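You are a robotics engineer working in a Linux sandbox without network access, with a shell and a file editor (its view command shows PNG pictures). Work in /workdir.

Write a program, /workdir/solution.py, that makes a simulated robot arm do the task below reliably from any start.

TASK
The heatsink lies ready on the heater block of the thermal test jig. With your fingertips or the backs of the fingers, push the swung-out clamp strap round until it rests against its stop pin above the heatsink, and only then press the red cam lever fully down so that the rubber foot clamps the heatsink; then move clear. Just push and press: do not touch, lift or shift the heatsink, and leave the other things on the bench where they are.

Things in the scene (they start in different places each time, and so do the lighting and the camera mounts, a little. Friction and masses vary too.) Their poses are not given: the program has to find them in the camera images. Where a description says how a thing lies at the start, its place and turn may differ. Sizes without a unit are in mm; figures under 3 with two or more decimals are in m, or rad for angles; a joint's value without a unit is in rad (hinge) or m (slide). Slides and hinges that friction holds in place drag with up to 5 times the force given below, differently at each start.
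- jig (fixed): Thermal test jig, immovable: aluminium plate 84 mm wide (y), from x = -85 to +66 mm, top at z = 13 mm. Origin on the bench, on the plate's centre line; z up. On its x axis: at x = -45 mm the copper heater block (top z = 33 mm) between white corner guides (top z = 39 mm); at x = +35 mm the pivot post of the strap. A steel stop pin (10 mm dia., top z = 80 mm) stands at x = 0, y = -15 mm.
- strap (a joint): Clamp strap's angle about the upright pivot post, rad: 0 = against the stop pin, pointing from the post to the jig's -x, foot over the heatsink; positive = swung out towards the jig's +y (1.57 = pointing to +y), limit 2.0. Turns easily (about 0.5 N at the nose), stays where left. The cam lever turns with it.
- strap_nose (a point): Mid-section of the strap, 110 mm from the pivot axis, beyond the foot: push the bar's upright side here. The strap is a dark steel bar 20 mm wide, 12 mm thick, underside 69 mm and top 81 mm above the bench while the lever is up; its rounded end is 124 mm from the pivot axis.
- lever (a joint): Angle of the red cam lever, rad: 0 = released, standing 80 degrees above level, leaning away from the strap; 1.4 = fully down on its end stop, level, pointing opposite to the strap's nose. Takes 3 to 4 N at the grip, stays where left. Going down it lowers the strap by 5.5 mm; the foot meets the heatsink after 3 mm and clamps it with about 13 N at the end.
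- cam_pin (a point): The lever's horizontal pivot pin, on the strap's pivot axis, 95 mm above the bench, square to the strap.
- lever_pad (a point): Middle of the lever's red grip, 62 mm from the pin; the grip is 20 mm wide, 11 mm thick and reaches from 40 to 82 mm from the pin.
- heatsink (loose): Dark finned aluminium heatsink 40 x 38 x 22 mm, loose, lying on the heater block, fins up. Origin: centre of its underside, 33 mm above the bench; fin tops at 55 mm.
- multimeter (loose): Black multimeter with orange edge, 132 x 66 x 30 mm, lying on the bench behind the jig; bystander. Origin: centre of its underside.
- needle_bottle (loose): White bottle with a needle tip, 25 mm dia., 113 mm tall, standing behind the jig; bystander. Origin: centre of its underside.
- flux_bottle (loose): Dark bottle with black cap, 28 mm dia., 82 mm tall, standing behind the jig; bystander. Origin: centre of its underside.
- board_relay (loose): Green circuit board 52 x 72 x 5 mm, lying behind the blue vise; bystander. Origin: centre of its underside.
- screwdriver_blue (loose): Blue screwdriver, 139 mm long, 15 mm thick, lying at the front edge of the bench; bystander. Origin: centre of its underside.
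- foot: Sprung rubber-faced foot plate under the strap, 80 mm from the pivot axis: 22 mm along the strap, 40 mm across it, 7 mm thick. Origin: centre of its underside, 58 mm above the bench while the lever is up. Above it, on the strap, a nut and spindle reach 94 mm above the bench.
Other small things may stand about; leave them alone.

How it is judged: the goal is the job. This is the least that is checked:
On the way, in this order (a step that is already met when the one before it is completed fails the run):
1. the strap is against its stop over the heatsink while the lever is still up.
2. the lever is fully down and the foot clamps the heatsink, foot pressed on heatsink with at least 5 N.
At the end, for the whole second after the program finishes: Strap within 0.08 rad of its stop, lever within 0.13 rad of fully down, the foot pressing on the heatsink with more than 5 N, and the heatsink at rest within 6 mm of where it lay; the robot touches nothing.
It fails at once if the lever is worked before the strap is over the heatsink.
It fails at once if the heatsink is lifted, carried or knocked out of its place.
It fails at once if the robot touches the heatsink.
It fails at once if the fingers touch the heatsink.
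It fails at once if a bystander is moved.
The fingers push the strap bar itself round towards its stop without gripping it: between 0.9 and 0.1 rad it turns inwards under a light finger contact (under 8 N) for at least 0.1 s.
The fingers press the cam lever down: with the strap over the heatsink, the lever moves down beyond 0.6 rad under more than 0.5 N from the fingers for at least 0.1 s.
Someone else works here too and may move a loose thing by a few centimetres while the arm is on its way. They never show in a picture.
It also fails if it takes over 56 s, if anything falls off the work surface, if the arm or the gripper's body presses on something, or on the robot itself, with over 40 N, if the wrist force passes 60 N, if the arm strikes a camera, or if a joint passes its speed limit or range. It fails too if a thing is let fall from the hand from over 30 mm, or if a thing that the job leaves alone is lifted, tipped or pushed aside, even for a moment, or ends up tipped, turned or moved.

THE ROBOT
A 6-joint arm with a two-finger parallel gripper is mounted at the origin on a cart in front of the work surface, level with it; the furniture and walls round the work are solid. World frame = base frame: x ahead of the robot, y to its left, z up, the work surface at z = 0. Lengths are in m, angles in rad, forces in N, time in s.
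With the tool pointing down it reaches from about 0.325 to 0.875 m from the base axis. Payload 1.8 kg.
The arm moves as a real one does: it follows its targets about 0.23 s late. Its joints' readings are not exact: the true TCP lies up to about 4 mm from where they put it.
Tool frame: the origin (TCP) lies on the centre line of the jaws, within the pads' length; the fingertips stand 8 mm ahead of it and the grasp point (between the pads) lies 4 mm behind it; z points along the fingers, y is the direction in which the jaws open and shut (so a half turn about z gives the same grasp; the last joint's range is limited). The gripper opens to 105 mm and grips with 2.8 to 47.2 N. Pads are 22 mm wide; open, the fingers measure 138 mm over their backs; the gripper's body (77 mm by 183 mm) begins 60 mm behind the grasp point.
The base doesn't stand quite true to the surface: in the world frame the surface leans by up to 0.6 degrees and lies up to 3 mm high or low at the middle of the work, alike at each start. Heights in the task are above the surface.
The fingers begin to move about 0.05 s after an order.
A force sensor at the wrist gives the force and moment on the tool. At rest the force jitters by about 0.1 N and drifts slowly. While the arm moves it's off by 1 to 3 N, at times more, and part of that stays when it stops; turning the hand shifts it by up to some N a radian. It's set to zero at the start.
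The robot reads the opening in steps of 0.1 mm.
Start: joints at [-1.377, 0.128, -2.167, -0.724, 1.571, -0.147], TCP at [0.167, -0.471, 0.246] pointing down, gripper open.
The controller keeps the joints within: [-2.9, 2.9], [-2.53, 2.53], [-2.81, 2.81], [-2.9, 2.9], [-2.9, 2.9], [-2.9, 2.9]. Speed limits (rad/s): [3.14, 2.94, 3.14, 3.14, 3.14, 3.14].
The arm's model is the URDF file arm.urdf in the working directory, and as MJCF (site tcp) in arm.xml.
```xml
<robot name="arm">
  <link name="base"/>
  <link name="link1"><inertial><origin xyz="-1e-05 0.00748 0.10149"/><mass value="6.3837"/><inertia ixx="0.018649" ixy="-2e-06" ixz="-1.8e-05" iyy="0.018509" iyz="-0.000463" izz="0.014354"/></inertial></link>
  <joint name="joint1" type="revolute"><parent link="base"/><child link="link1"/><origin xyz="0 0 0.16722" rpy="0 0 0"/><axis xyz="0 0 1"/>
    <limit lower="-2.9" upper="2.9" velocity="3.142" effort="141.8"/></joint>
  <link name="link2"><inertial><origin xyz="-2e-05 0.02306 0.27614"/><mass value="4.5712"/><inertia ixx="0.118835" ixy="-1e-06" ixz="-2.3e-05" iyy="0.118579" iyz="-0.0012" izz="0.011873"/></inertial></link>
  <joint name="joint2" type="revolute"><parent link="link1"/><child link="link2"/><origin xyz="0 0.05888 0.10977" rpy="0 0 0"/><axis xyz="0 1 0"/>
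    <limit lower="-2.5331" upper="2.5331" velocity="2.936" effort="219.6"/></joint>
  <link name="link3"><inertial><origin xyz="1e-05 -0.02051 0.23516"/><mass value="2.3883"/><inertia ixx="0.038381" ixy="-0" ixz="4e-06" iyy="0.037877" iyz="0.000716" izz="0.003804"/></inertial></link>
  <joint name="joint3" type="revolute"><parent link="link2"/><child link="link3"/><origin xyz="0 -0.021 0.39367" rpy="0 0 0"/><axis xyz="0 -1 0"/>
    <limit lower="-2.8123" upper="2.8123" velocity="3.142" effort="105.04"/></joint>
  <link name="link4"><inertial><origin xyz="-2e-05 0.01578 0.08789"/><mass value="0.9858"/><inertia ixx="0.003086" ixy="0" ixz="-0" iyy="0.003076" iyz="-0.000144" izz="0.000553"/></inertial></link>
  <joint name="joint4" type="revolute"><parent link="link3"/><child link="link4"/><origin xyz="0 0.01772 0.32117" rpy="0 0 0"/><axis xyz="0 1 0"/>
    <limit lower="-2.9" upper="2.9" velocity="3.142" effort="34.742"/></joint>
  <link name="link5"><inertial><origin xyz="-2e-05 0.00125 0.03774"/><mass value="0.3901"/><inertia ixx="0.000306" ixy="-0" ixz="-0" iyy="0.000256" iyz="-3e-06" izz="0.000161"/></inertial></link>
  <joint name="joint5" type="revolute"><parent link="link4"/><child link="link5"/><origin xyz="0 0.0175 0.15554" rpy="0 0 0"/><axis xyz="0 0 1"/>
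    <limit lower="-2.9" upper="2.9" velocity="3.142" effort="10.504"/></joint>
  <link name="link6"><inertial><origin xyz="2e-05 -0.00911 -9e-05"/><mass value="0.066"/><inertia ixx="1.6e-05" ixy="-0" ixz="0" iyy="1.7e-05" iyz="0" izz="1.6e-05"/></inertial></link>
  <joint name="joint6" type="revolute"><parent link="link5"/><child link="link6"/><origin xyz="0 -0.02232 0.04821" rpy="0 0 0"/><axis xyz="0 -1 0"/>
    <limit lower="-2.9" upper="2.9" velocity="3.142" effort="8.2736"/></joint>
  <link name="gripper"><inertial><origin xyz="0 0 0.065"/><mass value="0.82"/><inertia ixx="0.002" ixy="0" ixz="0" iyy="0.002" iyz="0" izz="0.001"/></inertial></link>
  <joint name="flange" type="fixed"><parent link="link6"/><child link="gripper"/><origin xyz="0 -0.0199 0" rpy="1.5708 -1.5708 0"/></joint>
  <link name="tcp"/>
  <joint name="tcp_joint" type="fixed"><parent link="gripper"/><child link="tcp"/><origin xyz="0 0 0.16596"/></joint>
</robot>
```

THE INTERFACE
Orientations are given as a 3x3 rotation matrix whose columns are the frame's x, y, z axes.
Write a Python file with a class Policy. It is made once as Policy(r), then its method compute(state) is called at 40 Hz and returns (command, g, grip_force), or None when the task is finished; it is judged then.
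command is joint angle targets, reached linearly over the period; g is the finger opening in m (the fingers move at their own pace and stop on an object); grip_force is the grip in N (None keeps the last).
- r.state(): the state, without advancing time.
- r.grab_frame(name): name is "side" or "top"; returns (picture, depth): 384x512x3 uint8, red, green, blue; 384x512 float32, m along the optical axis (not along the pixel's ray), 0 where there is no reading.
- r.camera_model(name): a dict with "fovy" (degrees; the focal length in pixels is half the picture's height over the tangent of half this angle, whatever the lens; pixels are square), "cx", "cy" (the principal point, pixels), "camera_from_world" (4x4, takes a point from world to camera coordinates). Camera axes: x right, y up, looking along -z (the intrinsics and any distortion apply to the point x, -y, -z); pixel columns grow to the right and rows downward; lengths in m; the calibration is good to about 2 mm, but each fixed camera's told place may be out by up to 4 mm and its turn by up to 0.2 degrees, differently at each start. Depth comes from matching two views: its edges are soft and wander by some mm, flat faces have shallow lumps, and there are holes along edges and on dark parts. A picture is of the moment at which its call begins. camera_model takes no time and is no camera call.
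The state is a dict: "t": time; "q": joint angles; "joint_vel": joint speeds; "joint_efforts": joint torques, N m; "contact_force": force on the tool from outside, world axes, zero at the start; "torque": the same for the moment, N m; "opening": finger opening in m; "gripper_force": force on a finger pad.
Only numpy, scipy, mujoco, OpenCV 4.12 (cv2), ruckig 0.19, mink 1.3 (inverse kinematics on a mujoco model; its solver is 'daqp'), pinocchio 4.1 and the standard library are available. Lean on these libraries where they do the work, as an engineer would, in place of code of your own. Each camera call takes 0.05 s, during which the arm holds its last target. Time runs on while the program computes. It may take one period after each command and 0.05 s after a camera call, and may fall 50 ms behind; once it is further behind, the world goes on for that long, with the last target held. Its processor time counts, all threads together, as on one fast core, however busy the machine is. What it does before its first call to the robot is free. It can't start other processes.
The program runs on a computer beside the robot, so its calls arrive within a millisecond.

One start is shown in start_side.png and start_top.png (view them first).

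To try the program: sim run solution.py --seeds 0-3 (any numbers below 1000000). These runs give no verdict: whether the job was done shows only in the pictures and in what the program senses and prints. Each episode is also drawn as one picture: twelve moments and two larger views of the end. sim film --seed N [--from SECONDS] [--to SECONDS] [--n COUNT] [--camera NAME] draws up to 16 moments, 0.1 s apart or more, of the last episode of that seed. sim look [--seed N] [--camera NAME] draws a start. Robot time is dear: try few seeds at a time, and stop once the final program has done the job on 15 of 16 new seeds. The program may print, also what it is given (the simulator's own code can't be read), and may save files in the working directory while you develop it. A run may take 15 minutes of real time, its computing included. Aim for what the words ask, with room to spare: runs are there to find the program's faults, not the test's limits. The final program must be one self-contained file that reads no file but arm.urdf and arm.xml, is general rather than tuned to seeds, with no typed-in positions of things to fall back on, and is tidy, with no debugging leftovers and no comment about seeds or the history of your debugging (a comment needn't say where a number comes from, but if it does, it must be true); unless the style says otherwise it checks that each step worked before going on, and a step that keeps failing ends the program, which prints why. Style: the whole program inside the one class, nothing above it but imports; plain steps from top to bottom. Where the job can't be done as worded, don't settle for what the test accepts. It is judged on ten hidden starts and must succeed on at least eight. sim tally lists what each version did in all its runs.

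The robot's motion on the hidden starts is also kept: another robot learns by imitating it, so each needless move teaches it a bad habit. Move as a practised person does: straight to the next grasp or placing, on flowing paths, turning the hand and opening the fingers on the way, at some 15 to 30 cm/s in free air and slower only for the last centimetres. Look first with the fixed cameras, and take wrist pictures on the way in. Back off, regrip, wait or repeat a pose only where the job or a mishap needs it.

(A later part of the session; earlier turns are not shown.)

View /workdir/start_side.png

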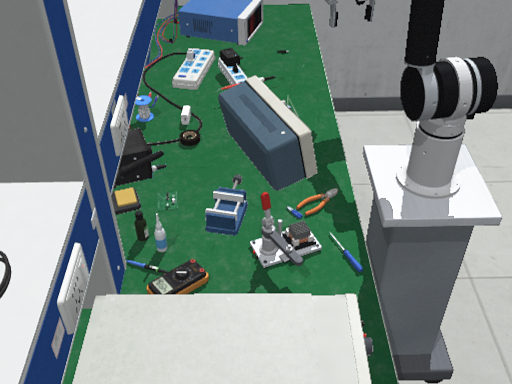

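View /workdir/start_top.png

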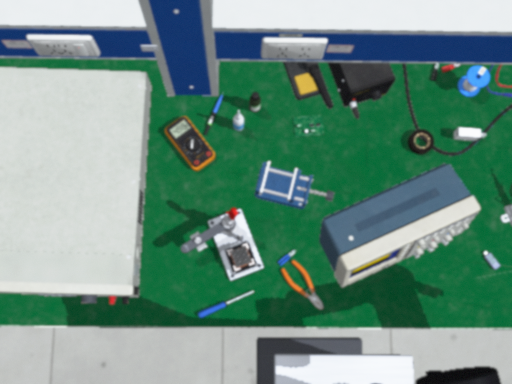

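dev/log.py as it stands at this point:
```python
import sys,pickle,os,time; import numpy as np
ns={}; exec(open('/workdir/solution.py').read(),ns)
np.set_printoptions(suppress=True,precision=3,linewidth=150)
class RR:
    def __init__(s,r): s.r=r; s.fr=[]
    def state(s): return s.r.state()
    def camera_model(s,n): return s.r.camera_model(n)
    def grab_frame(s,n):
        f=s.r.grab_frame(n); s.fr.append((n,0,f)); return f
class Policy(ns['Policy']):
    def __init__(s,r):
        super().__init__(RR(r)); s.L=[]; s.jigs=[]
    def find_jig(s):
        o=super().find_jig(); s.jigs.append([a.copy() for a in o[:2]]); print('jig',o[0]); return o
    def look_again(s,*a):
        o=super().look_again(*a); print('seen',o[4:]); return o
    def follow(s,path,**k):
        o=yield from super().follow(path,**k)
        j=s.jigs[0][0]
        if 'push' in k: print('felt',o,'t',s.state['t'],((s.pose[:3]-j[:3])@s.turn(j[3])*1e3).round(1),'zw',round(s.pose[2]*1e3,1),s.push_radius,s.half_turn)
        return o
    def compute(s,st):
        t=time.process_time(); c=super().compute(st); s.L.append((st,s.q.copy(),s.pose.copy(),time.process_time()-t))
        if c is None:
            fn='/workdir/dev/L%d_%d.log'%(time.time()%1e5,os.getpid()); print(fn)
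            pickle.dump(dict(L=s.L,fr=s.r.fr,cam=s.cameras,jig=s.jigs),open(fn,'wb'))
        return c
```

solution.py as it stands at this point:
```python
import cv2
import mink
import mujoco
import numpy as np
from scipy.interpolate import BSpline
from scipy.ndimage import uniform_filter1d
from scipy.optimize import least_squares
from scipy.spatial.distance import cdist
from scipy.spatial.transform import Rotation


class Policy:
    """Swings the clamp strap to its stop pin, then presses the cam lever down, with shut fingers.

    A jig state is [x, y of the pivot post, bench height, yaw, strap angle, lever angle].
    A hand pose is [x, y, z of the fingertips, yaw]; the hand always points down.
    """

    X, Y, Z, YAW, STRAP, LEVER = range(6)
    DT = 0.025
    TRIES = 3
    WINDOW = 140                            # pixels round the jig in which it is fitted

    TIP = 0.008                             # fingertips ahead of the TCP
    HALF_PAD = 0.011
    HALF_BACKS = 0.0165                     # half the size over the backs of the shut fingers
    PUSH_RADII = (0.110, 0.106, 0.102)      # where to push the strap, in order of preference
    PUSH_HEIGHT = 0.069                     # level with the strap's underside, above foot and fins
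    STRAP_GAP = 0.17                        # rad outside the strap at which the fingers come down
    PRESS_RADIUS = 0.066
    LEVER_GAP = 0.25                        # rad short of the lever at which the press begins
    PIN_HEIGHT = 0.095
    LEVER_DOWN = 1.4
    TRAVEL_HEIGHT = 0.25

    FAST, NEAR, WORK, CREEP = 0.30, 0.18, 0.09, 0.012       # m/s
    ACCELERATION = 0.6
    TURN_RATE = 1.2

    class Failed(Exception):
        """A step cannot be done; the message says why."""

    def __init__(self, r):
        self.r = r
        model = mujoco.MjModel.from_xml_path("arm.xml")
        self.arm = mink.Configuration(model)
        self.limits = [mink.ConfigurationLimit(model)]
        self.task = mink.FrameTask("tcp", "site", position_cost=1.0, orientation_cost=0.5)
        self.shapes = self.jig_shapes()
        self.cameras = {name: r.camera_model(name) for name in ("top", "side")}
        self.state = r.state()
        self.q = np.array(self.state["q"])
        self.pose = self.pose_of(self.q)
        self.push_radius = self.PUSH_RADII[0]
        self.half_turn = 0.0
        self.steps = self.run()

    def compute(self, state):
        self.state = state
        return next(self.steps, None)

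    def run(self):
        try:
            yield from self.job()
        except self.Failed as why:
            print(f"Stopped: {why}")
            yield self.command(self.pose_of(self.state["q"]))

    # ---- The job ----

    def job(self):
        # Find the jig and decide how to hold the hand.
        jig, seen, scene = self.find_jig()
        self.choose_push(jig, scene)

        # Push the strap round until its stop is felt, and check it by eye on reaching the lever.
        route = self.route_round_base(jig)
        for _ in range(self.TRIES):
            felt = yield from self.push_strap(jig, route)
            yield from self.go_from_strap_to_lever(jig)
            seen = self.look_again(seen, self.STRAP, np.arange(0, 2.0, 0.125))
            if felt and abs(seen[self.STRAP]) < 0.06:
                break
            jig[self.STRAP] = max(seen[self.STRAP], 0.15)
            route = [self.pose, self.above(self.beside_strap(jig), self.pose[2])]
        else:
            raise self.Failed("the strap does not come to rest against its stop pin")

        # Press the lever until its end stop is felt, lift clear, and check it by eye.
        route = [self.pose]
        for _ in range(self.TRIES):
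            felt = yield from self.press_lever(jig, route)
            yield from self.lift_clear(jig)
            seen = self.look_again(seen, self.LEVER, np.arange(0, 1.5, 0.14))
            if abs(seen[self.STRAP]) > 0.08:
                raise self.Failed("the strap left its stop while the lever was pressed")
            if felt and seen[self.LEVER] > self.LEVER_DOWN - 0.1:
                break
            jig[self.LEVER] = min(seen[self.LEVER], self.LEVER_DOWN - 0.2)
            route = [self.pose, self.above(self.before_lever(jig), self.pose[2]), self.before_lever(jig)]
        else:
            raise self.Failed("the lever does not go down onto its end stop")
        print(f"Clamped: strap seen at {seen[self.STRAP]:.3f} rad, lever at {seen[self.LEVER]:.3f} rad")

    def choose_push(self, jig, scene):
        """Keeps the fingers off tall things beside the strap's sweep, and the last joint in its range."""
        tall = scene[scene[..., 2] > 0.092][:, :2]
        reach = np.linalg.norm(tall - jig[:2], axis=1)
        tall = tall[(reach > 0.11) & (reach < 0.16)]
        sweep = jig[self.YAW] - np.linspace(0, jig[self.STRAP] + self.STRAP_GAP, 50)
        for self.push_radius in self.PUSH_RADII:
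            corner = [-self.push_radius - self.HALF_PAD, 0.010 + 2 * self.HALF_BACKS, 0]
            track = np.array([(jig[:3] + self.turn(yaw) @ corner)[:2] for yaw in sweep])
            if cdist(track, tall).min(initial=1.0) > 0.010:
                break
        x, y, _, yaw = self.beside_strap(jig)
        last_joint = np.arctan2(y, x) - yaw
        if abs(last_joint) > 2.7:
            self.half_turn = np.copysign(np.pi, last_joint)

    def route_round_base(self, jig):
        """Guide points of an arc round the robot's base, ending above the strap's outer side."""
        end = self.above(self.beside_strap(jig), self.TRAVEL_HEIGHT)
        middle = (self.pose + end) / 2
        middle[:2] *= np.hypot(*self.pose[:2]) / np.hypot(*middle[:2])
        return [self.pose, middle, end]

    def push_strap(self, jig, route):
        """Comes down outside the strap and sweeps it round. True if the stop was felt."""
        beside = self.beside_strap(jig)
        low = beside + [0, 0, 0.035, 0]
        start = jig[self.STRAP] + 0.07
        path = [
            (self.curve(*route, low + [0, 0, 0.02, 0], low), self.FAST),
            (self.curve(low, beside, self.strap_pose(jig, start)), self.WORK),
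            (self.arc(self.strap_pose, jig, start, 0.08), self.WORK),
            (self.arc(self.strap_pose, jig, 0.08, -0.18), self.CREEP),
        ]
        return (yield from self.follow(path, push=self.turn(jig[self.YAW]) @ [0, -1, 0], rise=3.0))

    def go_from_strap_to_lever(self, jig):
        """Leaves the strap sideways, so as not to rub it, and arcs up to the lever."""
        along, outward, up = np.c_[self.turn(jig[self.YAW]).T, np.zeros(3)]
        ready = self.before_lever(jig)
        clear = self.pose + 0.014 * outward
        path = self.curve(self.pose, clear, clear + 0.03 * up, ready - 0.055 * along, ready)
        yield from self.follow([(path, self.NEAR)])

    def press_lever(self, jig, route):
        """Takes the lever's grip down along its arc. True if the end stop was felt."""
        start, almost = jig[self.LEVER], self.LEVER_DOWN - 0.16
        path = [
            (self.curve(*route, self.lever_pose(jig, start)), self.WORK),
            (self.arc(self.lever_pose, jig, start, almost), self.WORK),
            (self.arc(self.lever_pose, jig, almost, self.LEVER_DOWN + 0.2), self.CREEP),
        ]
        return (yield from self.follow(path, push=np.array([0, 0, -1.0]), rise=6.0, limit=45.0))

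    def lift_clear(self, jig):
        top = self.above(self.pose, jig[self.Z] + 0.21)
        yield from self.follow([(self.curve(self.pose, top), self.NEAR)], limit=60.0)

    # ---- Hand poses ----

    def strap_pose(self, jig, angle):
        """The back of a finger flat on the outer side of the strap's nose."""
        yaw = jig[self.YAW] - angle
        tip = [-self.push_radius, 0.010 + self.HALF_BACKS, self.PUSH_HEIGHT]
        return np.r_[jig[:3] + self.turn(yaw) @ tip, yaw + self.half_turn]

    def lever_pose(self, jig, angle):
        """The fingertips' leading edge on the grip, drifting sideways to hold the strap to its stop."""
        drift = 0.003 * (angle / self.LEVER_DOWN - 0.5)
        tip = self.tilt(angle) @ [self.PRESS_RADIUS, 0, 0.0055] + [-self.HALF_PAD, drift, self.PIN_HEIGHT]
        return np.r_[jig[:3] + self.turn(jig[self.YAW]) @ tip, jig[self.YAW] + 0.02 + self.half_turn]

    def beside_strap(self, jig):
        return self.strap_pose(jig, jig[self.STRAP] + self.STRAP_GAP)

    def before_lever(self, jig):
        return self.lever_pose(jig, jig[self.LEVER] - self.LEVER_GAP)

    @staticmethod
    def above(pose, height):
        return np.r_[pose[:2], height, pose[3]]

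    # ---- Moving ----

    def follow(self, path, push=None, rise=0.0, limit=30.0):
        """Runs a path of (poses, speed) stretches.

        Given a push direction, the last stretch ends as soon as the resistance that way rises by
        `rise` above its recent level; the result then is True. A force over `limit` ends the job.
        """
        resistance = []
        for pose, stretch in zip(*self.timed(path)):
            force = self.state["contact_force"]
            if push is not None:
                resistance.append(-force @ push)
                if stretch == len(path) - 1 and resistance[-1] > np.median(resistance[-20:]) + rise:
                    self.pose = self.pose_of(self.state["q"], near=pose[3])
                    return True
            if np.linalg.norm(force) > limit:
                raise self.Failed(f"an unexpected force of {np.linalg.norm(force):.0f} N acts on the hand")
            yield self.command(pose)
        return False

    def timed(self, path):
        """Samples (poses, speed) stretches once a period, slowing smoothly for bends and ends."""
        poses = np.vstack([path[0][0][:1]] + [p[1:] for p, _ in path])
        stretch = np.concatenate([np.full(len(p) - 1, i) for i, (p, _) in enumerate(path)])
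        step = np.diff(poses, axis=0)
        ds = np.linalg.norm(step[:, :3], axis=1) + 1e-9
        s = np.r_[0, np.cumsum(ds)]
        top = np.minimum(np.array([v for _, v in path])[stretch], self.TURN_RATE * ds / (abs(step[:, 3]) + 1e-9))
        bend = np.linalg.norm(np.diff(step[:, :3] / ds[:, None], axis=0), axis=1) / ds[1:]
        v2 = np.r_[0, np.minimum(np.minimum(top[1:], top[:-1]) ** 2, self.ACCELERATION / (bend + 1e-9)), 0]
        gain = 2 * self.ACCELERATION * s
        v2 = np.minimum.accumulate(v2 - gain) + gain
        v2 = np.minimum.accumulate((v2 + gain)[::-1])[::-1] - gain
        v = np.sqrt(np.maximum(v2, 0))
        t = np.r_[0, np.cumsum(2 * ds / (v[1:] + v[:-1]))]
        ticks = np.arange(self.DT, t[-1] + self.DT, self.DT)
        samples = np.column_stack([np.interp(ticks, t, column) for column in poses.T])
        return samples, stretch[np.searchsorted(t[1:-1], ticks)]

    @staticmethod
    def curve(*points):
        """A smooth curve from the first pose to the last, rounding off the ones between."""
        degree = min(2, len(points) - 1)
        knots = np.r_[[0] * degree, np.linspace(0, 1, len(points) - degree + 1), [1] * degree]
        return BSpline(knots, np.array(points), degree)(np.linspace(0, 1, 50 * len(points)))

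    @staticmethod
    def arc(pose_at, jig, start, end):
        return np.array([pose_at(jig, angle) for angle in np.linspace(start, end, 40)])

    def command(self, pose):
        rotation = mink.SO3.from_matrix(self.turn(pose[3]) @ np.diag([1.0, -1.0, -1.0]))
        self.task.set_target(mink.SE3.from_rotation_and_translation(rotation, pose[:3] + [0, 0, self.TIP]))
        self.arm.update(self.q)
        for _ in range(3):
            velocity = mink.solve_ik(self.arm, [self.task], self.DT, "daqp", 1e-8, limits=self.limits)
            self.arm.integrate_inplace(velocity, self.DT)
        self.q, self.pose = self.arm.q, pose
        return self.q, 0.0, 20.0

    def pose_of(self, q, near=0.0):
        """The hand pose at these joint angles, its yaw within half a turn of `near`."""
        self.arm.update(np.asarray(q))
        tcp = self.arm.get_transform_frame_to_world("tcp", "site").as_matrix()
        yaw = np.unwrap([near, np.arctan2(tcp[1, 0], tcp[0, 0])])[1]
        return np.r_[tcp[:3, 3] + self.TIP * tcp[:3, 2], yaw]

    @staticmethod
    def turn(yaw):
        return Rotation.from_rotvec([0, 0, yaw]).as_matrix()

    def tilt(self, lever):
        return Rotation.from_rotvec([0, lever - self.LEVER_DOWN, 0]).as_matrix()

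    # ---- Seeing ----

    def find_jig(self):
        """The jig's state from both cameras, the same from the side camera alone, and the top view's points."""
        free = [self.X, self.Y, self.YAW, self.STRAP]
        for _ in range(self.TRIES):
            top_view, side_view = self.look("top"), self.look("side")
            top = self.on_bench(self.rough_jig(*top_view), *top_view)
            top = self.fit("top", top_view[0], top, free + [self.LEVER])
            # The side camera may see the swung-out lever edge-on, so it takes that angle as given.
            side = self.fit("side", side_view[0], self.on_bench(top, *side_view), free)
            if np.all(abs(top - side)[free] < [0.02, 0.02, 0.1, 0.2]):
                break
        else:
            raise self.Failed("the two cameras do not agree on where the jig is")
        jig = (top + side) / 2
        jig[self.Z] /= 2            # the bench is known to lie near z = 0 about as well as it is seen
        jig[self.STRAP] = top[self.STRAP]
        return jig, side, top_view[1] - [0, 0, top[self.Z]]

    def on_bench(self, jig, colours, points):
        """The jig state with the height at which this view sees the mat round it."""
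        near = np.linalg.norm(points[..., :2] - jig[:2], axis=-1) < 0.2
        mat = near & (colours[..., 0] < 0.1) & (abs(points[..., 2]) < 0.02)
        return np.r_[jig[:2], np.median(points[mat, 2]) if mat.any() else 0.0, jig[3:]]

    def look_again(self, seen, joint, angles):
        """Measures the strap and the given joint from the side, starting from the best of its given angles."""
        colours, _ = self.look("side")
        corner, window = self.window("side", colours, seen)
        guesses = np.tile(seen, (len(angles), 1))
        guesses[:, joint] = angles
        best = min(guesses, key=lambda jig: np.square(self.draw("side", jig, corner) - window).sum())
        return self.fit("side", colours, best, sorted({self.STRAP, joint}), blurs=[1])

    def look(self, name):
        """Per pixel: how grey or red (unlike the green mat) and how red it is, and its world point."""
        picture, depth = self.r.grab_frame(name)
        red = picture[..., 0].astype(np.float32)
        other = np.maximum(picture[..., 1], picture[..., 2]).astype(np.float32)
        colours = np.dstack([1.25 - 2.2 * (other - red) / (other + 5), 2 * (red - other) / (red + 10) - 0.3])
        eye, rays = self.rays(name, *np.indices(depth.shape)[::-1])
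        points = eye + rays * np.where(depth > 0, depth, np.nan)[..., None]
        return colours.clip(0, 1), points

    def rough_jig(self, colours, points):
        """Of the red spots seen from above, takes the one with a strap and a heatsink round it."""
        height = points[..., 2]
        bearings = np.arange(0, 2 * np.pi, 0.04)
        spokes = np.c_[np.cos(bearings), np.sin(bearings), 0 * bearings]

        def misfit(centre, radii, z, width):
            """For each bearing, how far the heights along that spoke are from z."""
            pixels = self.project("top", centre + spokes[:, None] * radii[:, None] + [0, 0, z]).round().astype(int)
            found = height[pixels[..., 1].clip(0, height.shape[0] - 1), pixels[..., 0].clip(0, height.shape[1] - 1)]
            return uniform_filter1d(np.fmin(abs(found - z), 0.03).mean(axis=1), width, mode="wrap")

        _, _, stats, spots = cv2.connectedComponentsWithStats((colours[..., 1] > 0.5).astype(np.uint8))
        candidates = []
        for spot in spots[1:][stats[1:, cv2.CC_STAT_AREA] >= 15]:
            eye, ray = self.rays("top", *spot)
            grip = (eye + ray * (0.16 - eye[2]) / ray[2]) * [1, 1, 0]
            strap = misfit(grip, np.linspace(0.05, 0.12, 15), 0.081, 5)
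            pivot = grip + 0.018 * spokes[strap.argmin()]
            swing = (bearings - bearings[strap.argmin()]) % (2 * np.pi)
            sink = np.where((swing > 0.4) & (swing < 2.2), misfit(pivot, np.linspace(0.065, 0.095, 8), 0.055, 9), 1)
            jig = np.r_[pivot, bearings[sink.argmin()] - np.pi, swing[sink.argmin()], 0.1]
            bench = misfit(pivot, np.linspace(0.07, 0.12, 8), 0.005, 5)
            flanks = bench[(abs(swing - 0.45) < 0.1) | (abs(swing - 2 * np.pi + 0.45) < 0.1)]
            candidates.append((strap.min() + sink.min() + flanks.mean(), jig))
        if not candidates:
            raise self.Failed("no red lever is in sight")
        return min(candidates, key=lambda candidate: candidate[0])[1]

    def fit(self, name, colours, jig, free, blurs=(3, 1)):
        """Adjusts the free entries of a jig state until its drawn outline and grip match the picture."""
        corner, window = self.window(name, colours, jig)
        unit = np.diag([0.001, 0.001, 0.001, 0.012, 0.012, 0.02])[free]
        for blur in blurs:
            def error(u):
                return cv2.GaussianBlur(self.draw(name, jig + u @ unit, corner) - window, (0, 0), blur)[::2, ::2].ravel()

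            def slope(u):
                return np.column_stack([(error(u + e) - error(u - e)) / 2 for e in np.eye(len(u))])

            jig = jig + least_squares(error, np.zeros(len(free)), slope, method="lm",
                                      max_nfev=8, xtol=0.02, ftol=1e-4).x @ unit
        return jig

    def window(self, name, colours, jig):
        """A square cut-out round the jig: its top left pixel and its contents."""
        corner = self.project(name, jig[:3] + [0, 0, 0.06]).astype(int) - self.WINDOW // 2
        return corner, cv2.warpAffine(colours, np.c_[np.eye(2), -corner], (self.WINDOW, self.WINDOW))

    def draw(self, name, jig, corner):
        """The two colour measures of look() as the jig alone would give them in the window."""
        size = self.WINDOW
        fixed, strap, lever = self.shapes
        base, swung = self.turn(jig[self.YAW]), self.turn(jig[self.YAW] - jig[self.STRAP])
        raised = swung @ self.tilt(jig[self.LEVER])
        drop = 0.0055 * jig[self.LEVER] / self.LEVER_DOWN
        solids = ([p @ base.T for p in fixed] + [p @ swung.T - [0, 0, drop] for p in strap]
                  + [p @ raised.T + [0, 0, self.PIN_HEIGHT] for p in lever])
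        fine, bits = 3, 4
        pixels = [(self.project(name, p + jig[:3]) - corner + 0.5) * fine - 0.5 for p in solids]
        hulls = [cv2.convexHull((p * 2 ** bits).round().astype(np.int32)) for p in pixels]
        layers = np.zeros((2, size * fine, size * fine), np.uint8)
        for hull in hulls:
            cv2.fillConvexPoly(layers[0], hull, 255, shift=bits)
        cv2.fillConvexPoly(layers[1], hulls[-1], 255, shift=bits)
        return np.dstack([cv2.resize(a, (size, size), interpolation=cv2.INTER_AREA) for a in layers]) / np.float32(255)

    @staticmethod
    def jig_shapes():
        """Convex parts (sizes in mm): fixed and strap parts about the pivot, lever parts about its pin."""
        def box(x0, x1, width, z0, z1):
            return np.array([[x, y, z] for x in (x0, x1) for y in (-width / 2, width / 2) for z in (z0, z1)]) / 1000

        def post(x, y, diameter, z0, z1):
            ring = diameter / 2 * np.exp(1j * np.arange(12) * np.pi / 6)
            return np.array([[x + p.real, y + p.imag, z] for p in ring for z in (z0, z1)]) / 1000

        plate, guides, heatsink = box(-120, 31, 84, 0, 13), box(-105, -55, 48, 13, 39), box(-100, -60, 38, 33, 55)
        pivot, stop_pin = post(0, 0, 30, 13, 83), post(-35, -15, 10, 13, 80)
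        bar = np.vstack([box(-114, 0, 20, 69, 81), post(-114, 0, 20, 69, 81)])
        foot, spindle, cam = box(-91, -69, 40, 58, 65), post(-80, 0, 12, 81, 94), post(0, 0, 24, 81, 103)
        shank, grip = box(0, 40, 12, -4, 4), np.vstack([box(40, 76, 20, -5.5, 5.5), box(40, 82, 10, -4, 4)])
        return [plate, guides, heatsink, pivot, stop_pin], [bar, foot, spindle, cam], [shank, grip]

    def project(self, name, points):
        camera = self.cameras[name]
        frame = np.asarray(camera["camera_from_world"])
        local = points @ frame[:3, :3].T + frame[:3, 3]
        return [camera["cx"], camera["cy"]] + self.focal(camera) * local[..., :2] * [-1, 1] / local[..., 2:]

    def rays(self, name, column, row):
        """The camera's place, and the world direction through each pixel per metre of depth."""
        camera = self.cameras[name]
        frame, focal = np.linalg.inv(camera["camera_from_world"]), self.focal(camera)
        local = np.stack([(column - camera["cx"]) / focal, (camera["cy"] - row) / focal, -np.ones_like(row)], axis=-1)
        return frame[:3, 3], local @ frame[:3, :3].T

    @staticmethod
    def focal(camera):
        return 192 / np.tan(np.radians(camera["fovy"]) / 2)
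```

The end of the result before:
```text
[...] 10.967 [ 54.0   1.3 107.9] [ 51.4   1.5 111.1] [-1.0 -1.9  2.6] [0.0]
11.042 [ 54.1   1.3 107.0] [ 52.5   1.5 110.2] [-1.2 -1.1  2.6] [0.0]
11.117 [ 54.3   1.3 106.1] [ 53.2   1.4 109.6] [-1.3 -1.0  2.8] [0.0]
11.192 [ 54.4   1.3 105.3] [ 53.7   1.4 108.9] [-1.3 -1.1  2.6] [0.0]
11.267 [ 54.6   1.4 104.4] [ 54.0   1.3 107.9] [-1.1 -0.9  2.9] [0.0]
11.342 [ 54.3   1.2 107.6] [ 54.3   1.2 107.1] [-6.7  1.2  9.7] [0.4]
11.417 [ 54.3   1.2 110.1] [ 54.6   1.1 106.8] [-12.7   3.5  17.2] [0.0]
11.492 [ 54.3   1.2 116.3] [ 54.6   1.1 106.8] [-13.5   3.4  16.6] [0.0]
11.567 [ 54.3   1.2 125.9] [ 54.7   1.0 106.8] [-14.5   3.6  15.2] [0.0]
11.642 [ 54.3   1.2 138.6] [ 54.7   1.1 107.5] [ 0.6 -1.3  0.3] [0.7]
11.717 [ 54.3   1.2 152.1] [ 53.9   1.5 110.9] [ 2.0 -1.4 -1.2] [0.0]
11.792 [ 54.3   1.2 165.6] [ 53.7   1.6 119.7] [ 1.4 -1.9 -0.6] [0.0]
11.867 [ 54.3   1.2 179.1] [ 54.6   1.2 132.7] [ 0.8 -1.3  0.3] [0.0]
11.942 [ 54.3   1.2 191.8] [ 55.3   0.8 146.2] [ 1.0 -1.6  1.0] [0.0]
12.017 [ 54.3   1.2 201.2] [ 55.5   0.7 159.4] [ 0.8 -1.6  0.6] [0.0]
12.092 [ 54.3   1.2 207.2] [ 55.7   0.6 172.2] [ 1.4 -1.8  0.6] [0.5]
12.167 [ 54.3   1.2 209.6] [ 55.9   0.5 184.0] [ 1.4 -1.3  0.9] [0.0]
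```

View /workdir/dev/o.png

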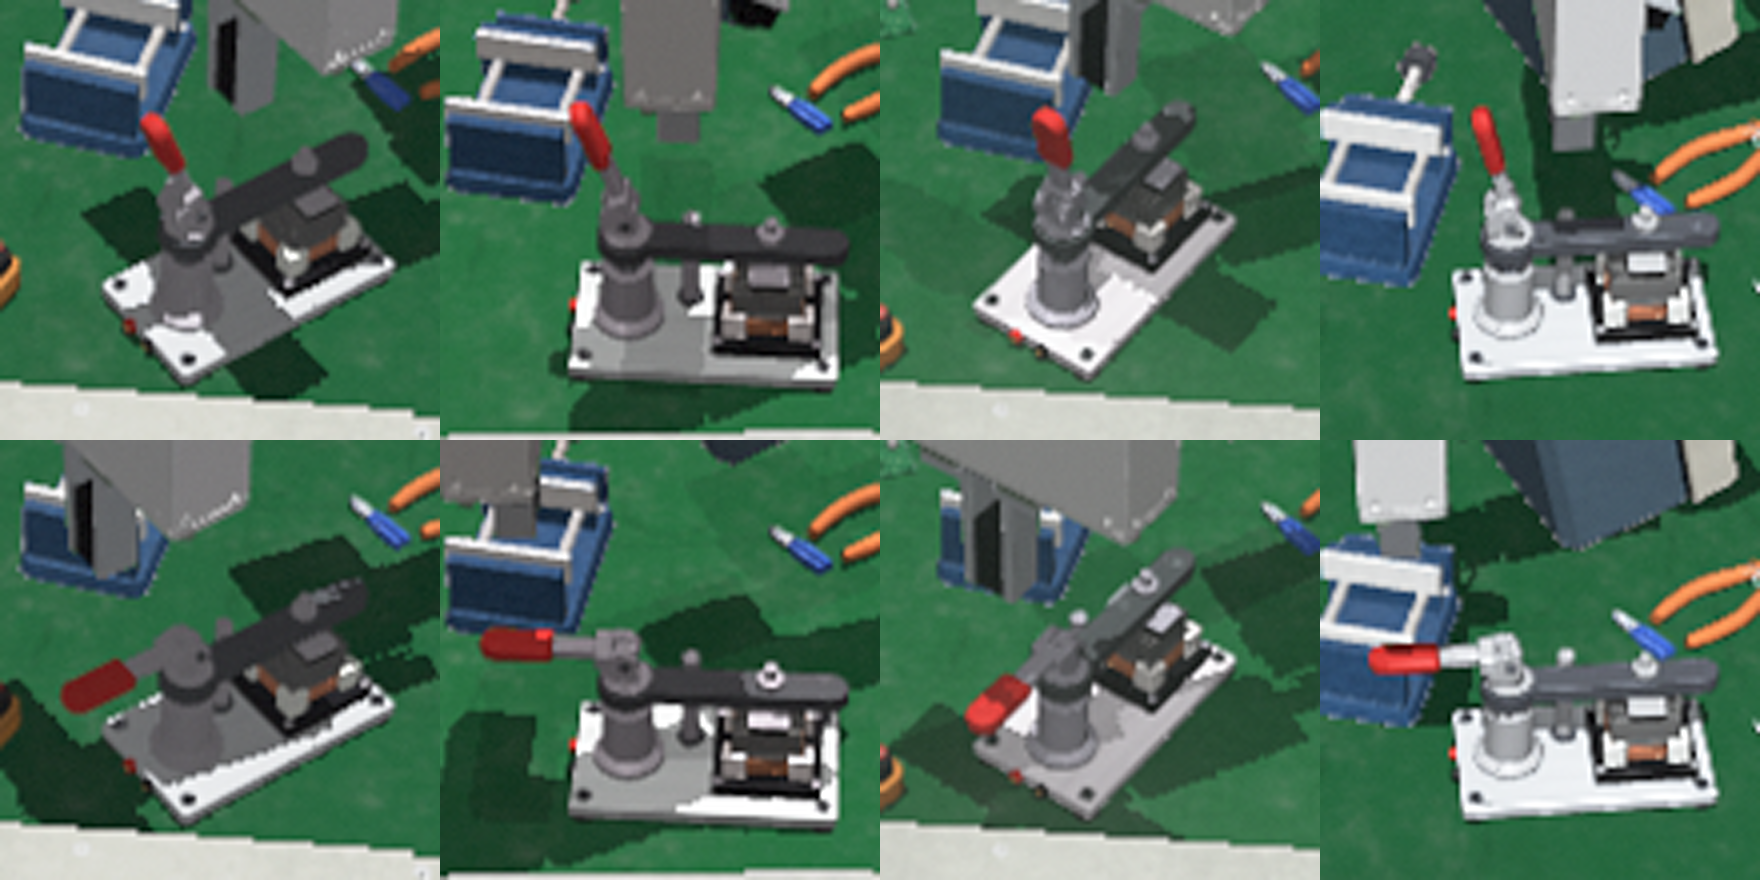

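```bash
cd /workdir; python - <<'E'
s=open('solution.py').read()
def R(a,b):
    global s
    assert s.count(a)==1,a
    s=s.replace(a,b)
R("PUSH_HEIGHT = 0.069                     # level with the strap's underside, above foot and fins","PUSH_HEIGHT = 0.072                     # low on the strap's side, above the foot and the fins")
R("self.LEVER_DOWN - 0.16","self.LEVER_DOWN - 0.2")
R("min(seen[self.LEVER], self.LEVER_DOWN - 0.2)","min(seen[self.LEVER], self.LEVER_DOWN - 0.25)")
R("rise=3.0","rise=4.0")
R("abs(seen[self.STRAP]) < 0.06","abs(seen[self.STRAP]) < 0.05")
R("self.go_from_strap_to_lever(jig)\n","self.go_from_strap_to_lever(jig, short=0.0 if felt else 0.04)\n")
R('''def go_from_strap_to_lever(self, jig):
        """Leaves the strap sideways, so as not to rub it, and arcs up to the lever."""''','''def go_from_strap_to_lever(self, jig, short):
        """Leaves the strap sideways, so as not to rub it, and arcs up to the lever, or `short` of it."""''')
R("0.014 * outward","0.018 * outward")
R("ready - 0.055 * along, ready)","ready - 0.055 * along, ready - short * along)")
R('''            def error(u):
                return cv2.GaussianBlur(self.draw(name, jig + u @ unit, corner) - window, (0, 0), blur)[::2, ::2].ravel()''','''            def error(u):
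                difference = self.draw(name, jig + u @ unit, corner) - window
                return cv2.GaussianBlur(difference, (0, 0), blur)[::2, ::2].ravel()''')
open('solution.py','w').write(s)
E
cat dev/log.py > dev/fault.py; cat >> dev/fault.py <<'E'
Base=Policy
class Policy(Base):
    n=0
    def choose_push(s,jig,sc):
        s.half_turn=np.pi; s.push_radius=.102
    def follow(s,path,**k):
        if 'push' in k:
            s.n+=1
            if s.n in(1,3):   # cut the first try of each step short
                path=path[:-1]; path[-1]=(path[-1][0][:22],path[-1][1]); k['rise']=99
        return (yield from super().follow(path,**k))
E
sed -i 's/super().__init__/super().__init__/' dev/fault.py; sim run dev/fault.py --seeds 0-0
```

```text
seed 0: ran (18.56 s, 0.08 s of it while the program computed)
  peaks (forces smoothed over 0.04 s; joint_speed as a share of its limit): {'wrist_N': 23.16, 'joint_speed': 0.42}
  printed:
    jig [ 0.501  0.313 -0.001 -0.259  1.264  0.204]
    felt False t 5.7333 [-64.4  83.4  72. ] zw 70.8 0.102 3.141592653589793
    seen [0.794 0.204]
    felt True t 11.1333 [-102.8   23.2   72.1] zw 70.9 0.102 3.141592653589793
    seen [0.017 0.204]
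    felt False t 13.2833 [ 37.8   0.1 139.8] zw 138.6 0.102 3.141592653589793
    seen [0.018 0.757]
    felt True t 16.3083 [ 54.7   1.5 105.9] zw 104.7 0.102 3.141592653589793
    seen [0.016 1.428]
    Clamped: strap seen at 0.016 rad, lever at 1.428 rad
    /workdir/dev/L24629_1514.log
seed 0 drawn, picture: /workdir/pics/film_14_0.png
1 run
```

View /workdir/pics/film_14_0.png

```bash
cd /workdir; cat solution.py; awk 'length>120' solution.py
```

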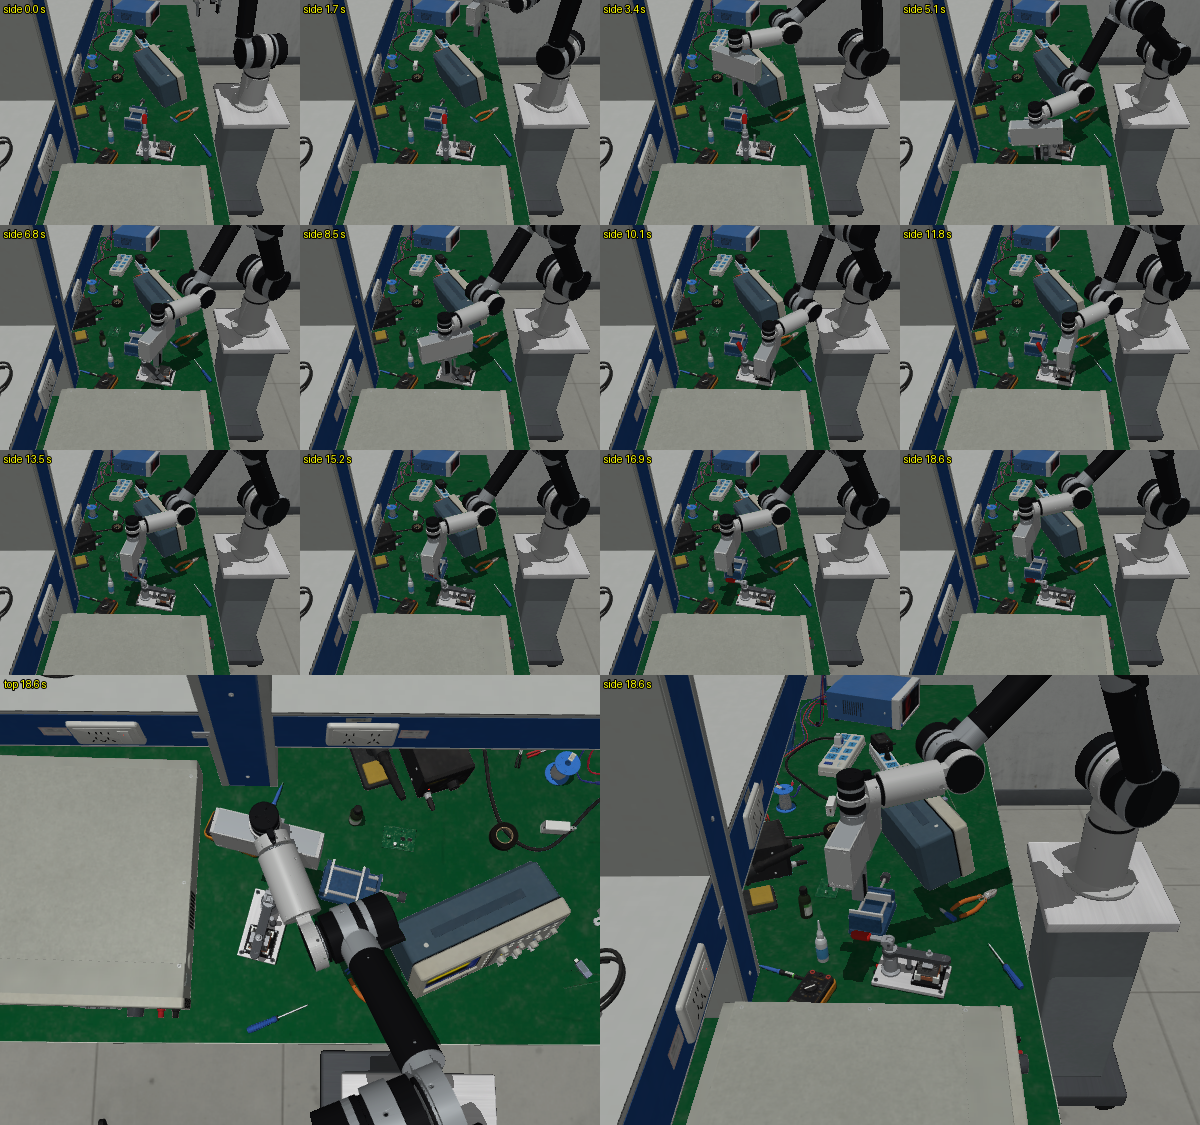

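```text
import cv2
import mink
import mujoco
import numpy as np
from scipy.interpolate import BSpline
from scipy.ndimage import uniform_filter1d
from scipy.optimize import least_squares
from scipy.spatial.distance import cdist
from scipy.spatial.transform import Rotation


class Policy:
    """Swings the clamp strap to its stop pin, then presses the cam lever down, with shut fingers.

    A jig state is [x, y of the pivot post, bench height, yaw, strap angle, lever angle].
    A hand pose is [x, y, z of the fingertips, yaw]; the hand always points down.
    """

    X, Y, Z, YAW, STRAP, LEVER = range(6)
    DT = 0.025
    TRIES = 3
    WINDOW = 140                            # pixels round the jig in which it is fitted

    TIP = 0.008                             # fingertips ahead of the TCP
    HALF_PAD = 0.011
    HALF_BACKS = 0.0165                     # half the size over the backs of the shut fingers
    PUSH_RADII = (0.110, 0.106, 0.102)      # where to push the strap, in order of preference
    PUSH_HEIGHT = 0.072                     # low on the strap's side, above the foot and the fins
    STRAP_GAP = 0.17                        # rad outside the strap at which the fingers come down
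    PRESS_RADIUS = 0.066
    LEVER_GAP = 0.25                        # rad short of the lever at which the press begins
    PIN_HEIGHT = 0.095
    LEVER_DOWN = 1.4
    TRAVEL_HEIGHT = 0.25

    FAST, NEAR, WORK, CREEP = 0.30, 0.18, 0.09, 0.012       # m/s
    ACCELERATION = 0.6
    TURN_RATE = 1.2

    class Failed(Exception):
        """A step cannot be done; the message says why."""

    def __init__(self, r):
        self.r = r
        model = mujoco.MjModel.from_xml_path("arm.xml")
        self.arm = mink.Configuration(model)
        self.limits = [mink.ConfigurationLimit(model)]
        self.task = mink.FrameTask("tcp", "site", position_cost=1.0, orientation_cost=0.5)
        self.shapes = self.jig_shapes()
        self.cameras = {name: r.camera_model(name) for name in ("top", "side")}
        self.state = r.state()
        self.q = np.array(self.state["q"])
        self.pose = self.pose_of(self.q)
        self.push_radius = self.PUSH_RADII[0]
        self.half_turn = 0.0
        self.steps = self.run()

    def compute(self, state):
        self.state = state
        return next(self.steps, None)

    def run(self):
        try:
            yield from self.job()
        except self.Failed as why:
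            print(f"Stopped: {why}")
            yield self.command(self.pose_of(self.state["q"]))

    # ---- The job ----

    def job(self):
        # Find the jig and decide how to hold the hand.
        jig, seen, scene = self.find_jig()
        self.choose_push(jig, scene)

        # Push the strap round until its stop is felt, and check it by eye on reaching the lever.
        route = self.route_round_base(jig)
        for _ in range(self.TRIES):
            felt = yield from self.push_strap(jig, route)
            yield from self.go_from_strap_to_lever(jig, short=0.0 if felt else 0.04)
            seen = self.look_again(seen, self.STRAP, np.arange(0, 2.0, 0.125))
            if felt and abs(seen[self.STRAP]) < 0.05:
                break
            jig[self.STRAP] = max(seen[self.STRAP], 0.15)
            route = [self.pose, self.above(self.beside_strap(jig), self.pose[2])]
        else:
            raise self.Failed("the strap does not come to rest against its stop pin")

        # Press the lever until its end stop is felt, lift clear, and check it by eye.
        route = [self.pose]
        for _ in range(self.TRIES):
            felt = yield from self.press_lever(jig, route)
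            yield from self.lift_clear(jig)
            seen = self.look_again(seen, self.LEVER, np.arange(0, 1.5, 0.14))
            if abs(seen[self.STRAP]) > 0.08:
                raise self.Failed("the strap left its stop while the lever was pressed")
            if felt and seen[self.LEVER] > self.LEVER_DOWN - 0.1:
                break
            jig[self.LEVER] = min(seen[self.LEVER], self.LEVER_DOWN - 0.25)
            route = [self.pose, self.above(self.before_lever(jig), self.pose[2]), self.before_lever(jig)]
        else:
            raise self.Failed("the lever does not go down onto its end stop")
        print(f"Clamped: strap seen at {seen[self.STRAP]:.3f} rad, lever at {seen[self.LEVER]:.3f} rad")

    def choose_push(self, jig, scene):
        """Keeps the fingers off tall things beside the strap's sweep, and the last joint in its range."""
        tall = scene[scene[..., 2] > 0.092][:, :2]
        reach = np.linalg.norm(tall - jig[:2], axis=1)
        tall = tall[(reach > 0.11) & (reach < 0.16)]
        sweep = jig[self.YAW] - np.linspace(0, jig[self.STRAP] + self.STRAP_GAP, 50)
        for self.push_radius in self.PUSH_RADII:
            corner = [-self.push_radius - self.HALF_PAD, 0.010 + 2 * self.HALF_BACKS, 0]
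            track = np.array([(jig[:3] + self.turn(yaw) @ corner)[:2] for yaw in sweep])
            if cdist(track, tall).min(initial=1.0) > 0.010:
                break
        x, y, _, yaw = self.beside_strap(jig)
        last_joint = np.arctan2(y, x) - yaw
        if abs(last_joint) > 2.7:
            self.half_turn = np.copysign(np.pi, last_joint)

    def route_round_base(self, jig):
        """Guide points of an arc round the robot's base, ending above the strap's outer side."""
        end = self.above(self.beside_strap(jig), self.TRAVEL_HEIGHT)
        middle = (self.pose + end) / 2
        middle[:2] *= np.hypot(*self.pose[:2]) / np.hypot(*middle[:2])
        return [self.pose, middle, end]

    def push_strap(self, jig, route):
        """Comes down outside the strap and sweeps it round. True if the stop was felt."""
        beside = self.beside_strap(jig)
        low = beside + [0, 0, 0.035, 0]
        start = jig[self.STRAP] + 0.07
        path = [
            (self.curve(*route, low + [0, 0, 0.02, 0], low), self.FAST),
            (self.curve(low, beside, self.strap_pose(jig, start)), self.WORK),
            (self.arc(self.strap_pose, jig, start, 0.08), self.WORK),
            (self.arc(self.strap_pose, jig, 0.08, -0.18), self.CREEP),
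        ]
        return (yield from self.follow(path, push=self.turn(jig[self.YAW]) @ [0, -1, 0], rise=4.0))

    def go_from_strap_to_lever(self, jig, short):
        """Leaves the strap sideways, so as not to rub it, and arcs up to the lever, or `short` of it."""
        along, outward, up = np.c_[self.turn(jig[self.YAW]).T, np.zeros(3)]
        ready = self.before_lever(jig)
        clear = self.pose + 0.018 * outward
        path = self.curve(self.pose, clear, clear + 0.03 * up, ready - 0.055 * along, ready - short * along)
        yield from self.follow([(path, self.NEAR)])

    def press_lever(self, jig, route):
        """Takes the lever's grip down along its arc. True if the end stop was felt."""
        start, almost = jig[self.LEVER], self.LEVER_DOWN - 0.2
        path = [
            (self.curve(*route, self.lever_pose(jig, start)), self.WORK),
            (self.arc(self.lever_pose, jig, start, almost), self.WORK),
            (self.arc(self.lever_pose, jig, almost, self.LEVER_DOWN + 0.2), self.CREEP),
        ]
        return (yield from self.follow(path, push=np.array([0, 0, -1.0]), rise=6.0, limit=45.0))

    def lift_clear(self, jig):
        top = self.above(self.pose, jig[self.Z] + 0.21)
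        yield from self.follow([(self.curve(self.pose, top), self.NEAR)], limit=60.0)

    # ---- Hand poses ----

    def strap_pose(self, jig, angle):
        """The back of a finger flat on the outer side of the strap's nose."""
        yaw = jig[self.YAW] - angle
        tip = [-self.push_radius, 0.010 + self.HALF_BACKS, self.PUSH_HEIGHT]
        return np.r_[jig[:3] + self.turn(yaw) @ tip, yaw + self.half_turn]

    def lever_pose(self, jig, angle):
        """The fingertips' leading edge on the grip, drifting sideways to hold the strap to its stop."""
        drift = 0.003 * (angle / self.LEVER_DOWN - 0.5)
        tip = self.tilt(angle) @ [self.PRESS_RADIUS, 0, 0.0055] + [-self.HALF_PAD, drift, self.PIN_HEIGHT]
        return np.r_[jig[:3] + self.turn(jig[self.YAW]) @ tip, jig[self.YAW] + 0.02 + self.half_turn]

    def beside_strap(self, jig):
        return self.strap_pose(jig, jig[self.STRAP] + self.STRAP_GAP)

    def before_lever(self, jig):
        return self.lever_pose(jig, jig[self.LEVER] - self.LEVER_GAP)

    @staticmethod
    def above(pose, height):
        return np.r_[pose[:2], height, pose[3]]

    # ---- Moving ----

    def follow(self, path, push=None, rise=0.0, limit=30.0):
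        """Runs a path of (poses, speed) stretches.

        Given a push direction, the last stretch ends as soon as the resistance that way rises by
        `rise` above its recent level; the result then is True. A force over `limit` ends the job.
        """
        resistance = []
        for pose, stretch in zip(*self.timed(path)):
            force = self.state["contact_force"]
            if push is not None:
                resistance.append(-force @ push)
                if stretch == len(path) - 1 and resistance[-1] > np.median(resistance[-20:]) + rise:
                    self.pose = self.pose_of(self.state["q"], near=pose[3])
                    return True
            if np.linalg.norm(force) > limit:
                raise self.Failed(f"an unexpected force of {np.linalg.norm(force):.0f} N acts on the hand")
            yield self.command(pose)
        return False

    def timed(self, path):
        """Samples (poses, speed) stretches once a period, slowing smoothly for bends and ends."""
        poses = np.vstack([path[0][0][:1]] + [p[1:] for p, _ in path])
        stretch = np.concatenate([np.full(len(p) - 1, i) for i, (p, _) in enumerate(path)])
        step = np.diff(poses, axis=0)
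        ds = np.linalg.norm(step[:, :3], axis=1) + 1e-9
        s = np.r_[0, np.cumsum(ds)]
        top = np.minimum(np.array([v for _, v in path])[stretch], self.TURN_RATE * ds / (abs(step[:, 3]) + 1e-9))
        bend = np.linalg.norm(np.diff(step[:, :3] / ds[:, None], axis=0), axis=1) / ds[1:]
        v2 = np.r_[0, np.minimum(np.minimum(top[1:], top[:-1]) ** 2, self.ACCELERATION / (bend + 1e-9)), 0]
        gain = 2 * self.ACCELERATION * s
        v2 = np.minimum.accumulate(v2 - gain) + gain
        v2 = np.minimum.accumulate((v2 + gain)[::-1])[::-1] - gain
        v = np.sqrt(np.maximum(v2, 0))
        t = np.r_[0, np.cumsum(2 * ds / (v[1:] + v[:-1]))]
        ticks = np.arange(self.DT, t[-1] + self.DT, self.DT)
        samples = np.column_stack([np.interp(ticks, t, column) for column in poses.T])
        return samples, stretch[np.searchsorted(t[1:-1], ticks)]

    @staticmethod
    def curve(*points):
        """A smooth curve from the first pose to the last, rounding off the ones between."""
        degree = min(2, len(points) - 1)
        knots = np.r_[[0] * degree, np.linspace(0, 1, len(points) - degree + 1), [1] * degree]
        return BSpline(knots, np.array(points), degree)(np.linspace(0, 1, 50 * len(points)))

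    @staticmethod
    def arc(pose_at, jig, start, end):
        return np.array([pose_at(jig, angle) for angle in np.linspace(start, end, 40)])

    def command(self, pose):
        rotation = mink.SO3.from_matrix(self.turn(pose[3]) @ np.diag([1.0, -1.0, -1.0]))
        self.task.set_target(mink.SE3.from_rotation_and_translation(rotation, pose[:3] + [0, 0, self.TIP]))
        self.arm.update(self.q)
        for _ in range(3):
            velocity = mink.solve_ik(self.arm, [self.task], self.DT, "daqp", 1e-8, limits=self.limits)
            self.arm.integrate_inplace(velocity, self.DT)
        self.q, self.pose = self.arm.q, pose
        return self.q, 0.0, 20.0

    def pose_of(self, q, near=0.0):
        """The hand pose at these joint angles, its yaw within half a turn of `near`."""
        self.arm.update(np.asarray(q))
        tcp = self.arm.get_transform_frame_to_world("tcp", "site").as_matrix()
        yaw = np.unwrap([near, np.arctan2(tcp[1, 0], tcp[0, 0])])[1]
        return np.r_[tcp[:3, 3] + self.TIP * tcp[:3, 2], yaw]

    @staticmethod
    def turn(yaw):
        return Rotation.from_rotvec([0, 0, yaw]).as_matrix()

    def tilt(self, lever):
        return Rotation.from_rotvec([0, lever - self.LEVER_DOWN, 0]).as_matrix()

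    # ---- Seeing ----

    def find_jig(self):
        """The jig's state from both cameras, the same from the side camera alone, and the top view's points."""
        free = [self.X, self.Y, self.YAW, self.STRAP]
        for _ in range(self.TRIES):
            top_view, side_view = self.look("top"), self.look("side")
            top = self.on_bench(self.rough_jig(*top_view), *top_view)
            top = self.fit("top", top_view[0], top, free + [self.LEVER])
            # The side camera may see the swung-out lever edge-on, so it takes that angle as given.
            side = self.fit("side", side_view[0], self.on_bench(top, *side_view), free)
            if np.all(abs(top - side)[free] < [0.02, 0.02, 0.1, 0.2]):
                break
        else:
            raise self.Failed("the two cameras do not agree on where the jig is")
        jig = (top + side) / 2
        jig[self.Z] /= 2            # the bench is known to lie near z = 0 about as well as it is seen
        jig[self.STRAP] = top[self.STRAP]
        return jig, side, top_view[1] - [0, 0, top[self.Z]]

    def on_bench(self, jig, colours, points):
        """The jig state with the height at which this view sees the mat round it."""
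        near = np.linalg.norm(points[..., :2] - jig[:2], axis=-1) < 0.2
        mat = near & (colours[..., 0] < 0.1) & (abs(points[..., 2]) < 0.02)
        return np.r_[jig[:2], np.median(points[mat, 2]) if mat.any() else 0.0, jig[3:]]

    def look_again(self, seen, joint, angles):
        """Measures the strap and the given joint from the side, starting from the best of its given angles."""
        colours, _ = self.look("side")
        corner, window = self.window("side", colours, seen)
        guesses = np.tile(seen, (len(angles), 1))
        guesses[:, joint] = angles
        best = min(guesses, key=lambda jig: np.square(self.draw("side", jig, corner) - window).sum())
        return self.fit("side", colours, best, sorted({self.STRAP, joint}), blurs=[1])

    def look(self, name):
        """Per pixel: how grey or red (unlike the green mat) and how red it is, and its world point."""
        picture, depth = self.r.grab_frame(name)
        red = picture[..., 0].astype(np.float32)
        other = np.maximum(picture[..., 1], picture[..., 2]).astype(np.float32)
        colours = np.dstack([1.25 - 2.2 * (other - red) / (other + 5), 2 * (red - other) / (red + 10) - 0.3])
        eye, rays = self.rays(name, *np.indices(depth.shape)[::-1])
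        points = eye + rays * np.where(depth > 0, depth, np.nan)[..., None]
        return colours.clip(0, 1), points

    def rough_jig(self, colours, points):
        """Of the red spots seen from above, takes the one with a strap and a heatsink round it."""
        height = points[..., 2]
        bearings = np.arange(0, 2 * np.pi, 0.04)
        spokes = np.c_[np.cos(bearings), np.sin(bearings), 0 * bearings]

        def misfit(centre, radii, z, width):
            """For each bearing, how far the heights along that spoke are from z."""
            pixels = self.project("top", centre + spokes[:, None] * radii[:, None] + [0, 0, z]).round().astype(int)
            found = height[pixels[..., 1].clip(0, height.shape[0] - 1), pixels[..., 0].clip(0, height.shape[1] - 1)]
            return uniform_filter1d(np.fmin(abs(found - z), 0.03).mean(axis=1), width, mode="wrap")

        _, _, stats, spots = cv2.connectedComponentsWithStats((colours[..., 1] > 0.5).astype(np.uint8))
        candidates = []
        for spot in spots[1:][stats[1:, cv2.CC_STAT_AREA] >= 15]:
            eye, ray = self.rays("top", *spot)
            grip = (eye + ray * (0.16 - eye[2]) / ray[2]) * [1, 1, 0]
            strap = misfit(grip, np.linspace(0.05, 0.12, 15), 0.081, 5)
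            pivot = grip + 0.018 * spokes[strap.argmin()]
            swing = (bearings - bearings[strap.argmin()]) % (2 * np.pi)
            sink = np.where((swing > 0.4) & (swing < 2.2), misfit(pivot, np.linspace(0.065, 0.095, 8), 0.055, 9), 1)
            jig = np.r_[pivot, bearings[sink.argmin()] - np.pi, swing[sink.argmin()], 0.1]
            bench = misfit(pivot, np.linspace(0.07, 0.12, 8), 0.005, 5)
            flanks = bench[(abs(swing - 0.45) < 0.1) | (abs(swing - 2 * np.pi + 0.45) < 0.1)]
            candidates.append((strap.min() + sink.min() + flanks.mean(), jig))
        if not candidates:
            raise self.Failed("no red lever is in sight")
        return min(candidates, key=lambda candidate: candidate[0])[1]

    def fit(self, name, colours, jig, free, blurs=(3, 1)):
        """Adjusts the free entries of a jig state until its drawn outline and grip match the picture."""
        corner, window = self.window(name, colours, jig)
        unit = np.diag([0.001, 0.001, 0.001, 0.012, 0.012, 0.02])[free]
        for blur in blurs:
            def error(u):
                difference = self.draw(name, jig + u @ unit, corner) - window
                return cv2.GaussianBlur(difference, (0, 0), blur)[::2, ::2].ravel()

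            def slope(u):
                return np.column_stack([(error(u + e) - error(u - e)) / 2 for e in np.eye(len(u))])

            jig = jig + least_squares(error, np.zeros(len(free)), slope, method="lm",
                                      max_nfev=8, xtol=0.02, ftol=1e-4).x @ unit
        return jig

    def window(self, name, colours, jig):
        """A square cut-out round the jig: its top left pixel and its contents."""
        corner = self.project(name, jig[:3] + [0, 0, 0.06]).astype(int) - self.WINDOW // 2
        return corner, cv2.warpAffine(colours, np.c_[np.eye(2), -corner], (self.WINDOW, self.WINDOW))

    def draw(self, name, jig, corner):
        """The two colour measures of look() as the jig alone would give them in the window."""
        size = self.WINDOW
        fixed, strap, lever = self.shapes
        base, swung = self.turn(jig[self.YAW]), self.turn(jig[self.YAW] - jig[self.STRAP])
        raised = swung @ self.tilt(jig[self.LEVER])
        drop = 0.0055 * jig[self.LEVER] / self.LEVER_DOWN
        solids = ([p @ base.T for p in fixed] + [p @ swung.T - [0, 0, drop] for p in strap]
                  + [p @ raised.T + [0, 0, self.PIN_HEIGHT] for p in lever])
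        fine, bits = 3, 4
        pixels = [(self.project(name, p + jig[:3]) - corner + 0.5) * fine - 0.5 for p in solids]
        hulls = [cv2.convexHull((p * 2 ** bits).round().astype(np.int32)) for p in pixels]
        layers = np.zeros((2, size * fine, size * fine), np.uint8)
        for hull in hulls:
            cv2.fillConvexPoly(layers[0], hull, 255, shift=bits)
        cv2.fillConvexPoly(layers[1], hulls[-1], 255, shift=bits)
        return np.dstack([cv2.resize(a, (size, size), interpolation=cv2.INTER_AREA) for a in layers]) / np.float32(255)

    @staticmethod
    def jig_shapes():
        """Convex parts (sizes in mm): fixed and strap parts about the pivot, lever parts about its pin."""
        def box(x0, x1, width, z0, z1):
            return np.array([[x, y, z] for x in (x0, x1) for y in (-width / 2, width / 2) for z in (z0, z1)]) / 1000

        def post(x, y, diameter, z0, z1):
            ring = diameter / 2 * np.exp(1j * np.arange(12) * np.pi / 6)
            return np.array([[x + p.real, y + p.imag, z] for p in ring for z in (z0, z1)]) / 1000

        plate, guides, heatsink = box(-120, 31, 84, 0, 13), box(-105, -55, 48, 13, 39), box(-100, -60, 38, 33, 55)
        pivot, stop_pin = post(0, 0, 30, 13, 83), post(-35, -15, 10, 13, 80)
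        bar = np.vstack([box(-114, 0, 20, 69, 81), post(-114, 0, 20, 69, 81)])
        foot, spindle, cam = box(-91, -69, 40, 58, 65), post(-80, 0, 12, 81, 94), post(0, 0, 24, 81, 103)
        shank, grip = box(0, 40, 12, -4, 4), np.vstack([box(40, 76, 20, -5.5, 5.5), box(40, 82, 10, -4, 4)])
        return [plate, guides, heatsink, pivot, stop_pin], [bar, foot, spindle, cam], [shank, grip]

    def project(self, name, points):
        camera = self.cameras[name]
        frame = np.asarray(camera["camera_from_world"])
        local = points @ frame[:3, :3].T + frame[:3, 3]
        return [camera["cx"], camera["cy"]] + self.focal(camera) * local[..., :2] * [-1, 1] / local[..., 2:]

    def rays(self, name, column, row):
        """The camera's place, and the world direction through each pixel per metre of depth."""
        camera = self.cameras[name]
        frame, focal = np.linalg.inv(camera["camera_from_world"]), self.focal(camera)
        local = np.stack([(column - camera["cx"]) / focal, (camera["cy"] - row) / focal, -np.ones_like(row)], axis=-1)
        return frame[:3, 3], local @ frame[:3, :3].T

    @staticmethod
    def focal(camera):
        return 192 / np.tan(np.radians(camera["fovy"]) / 2)
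```

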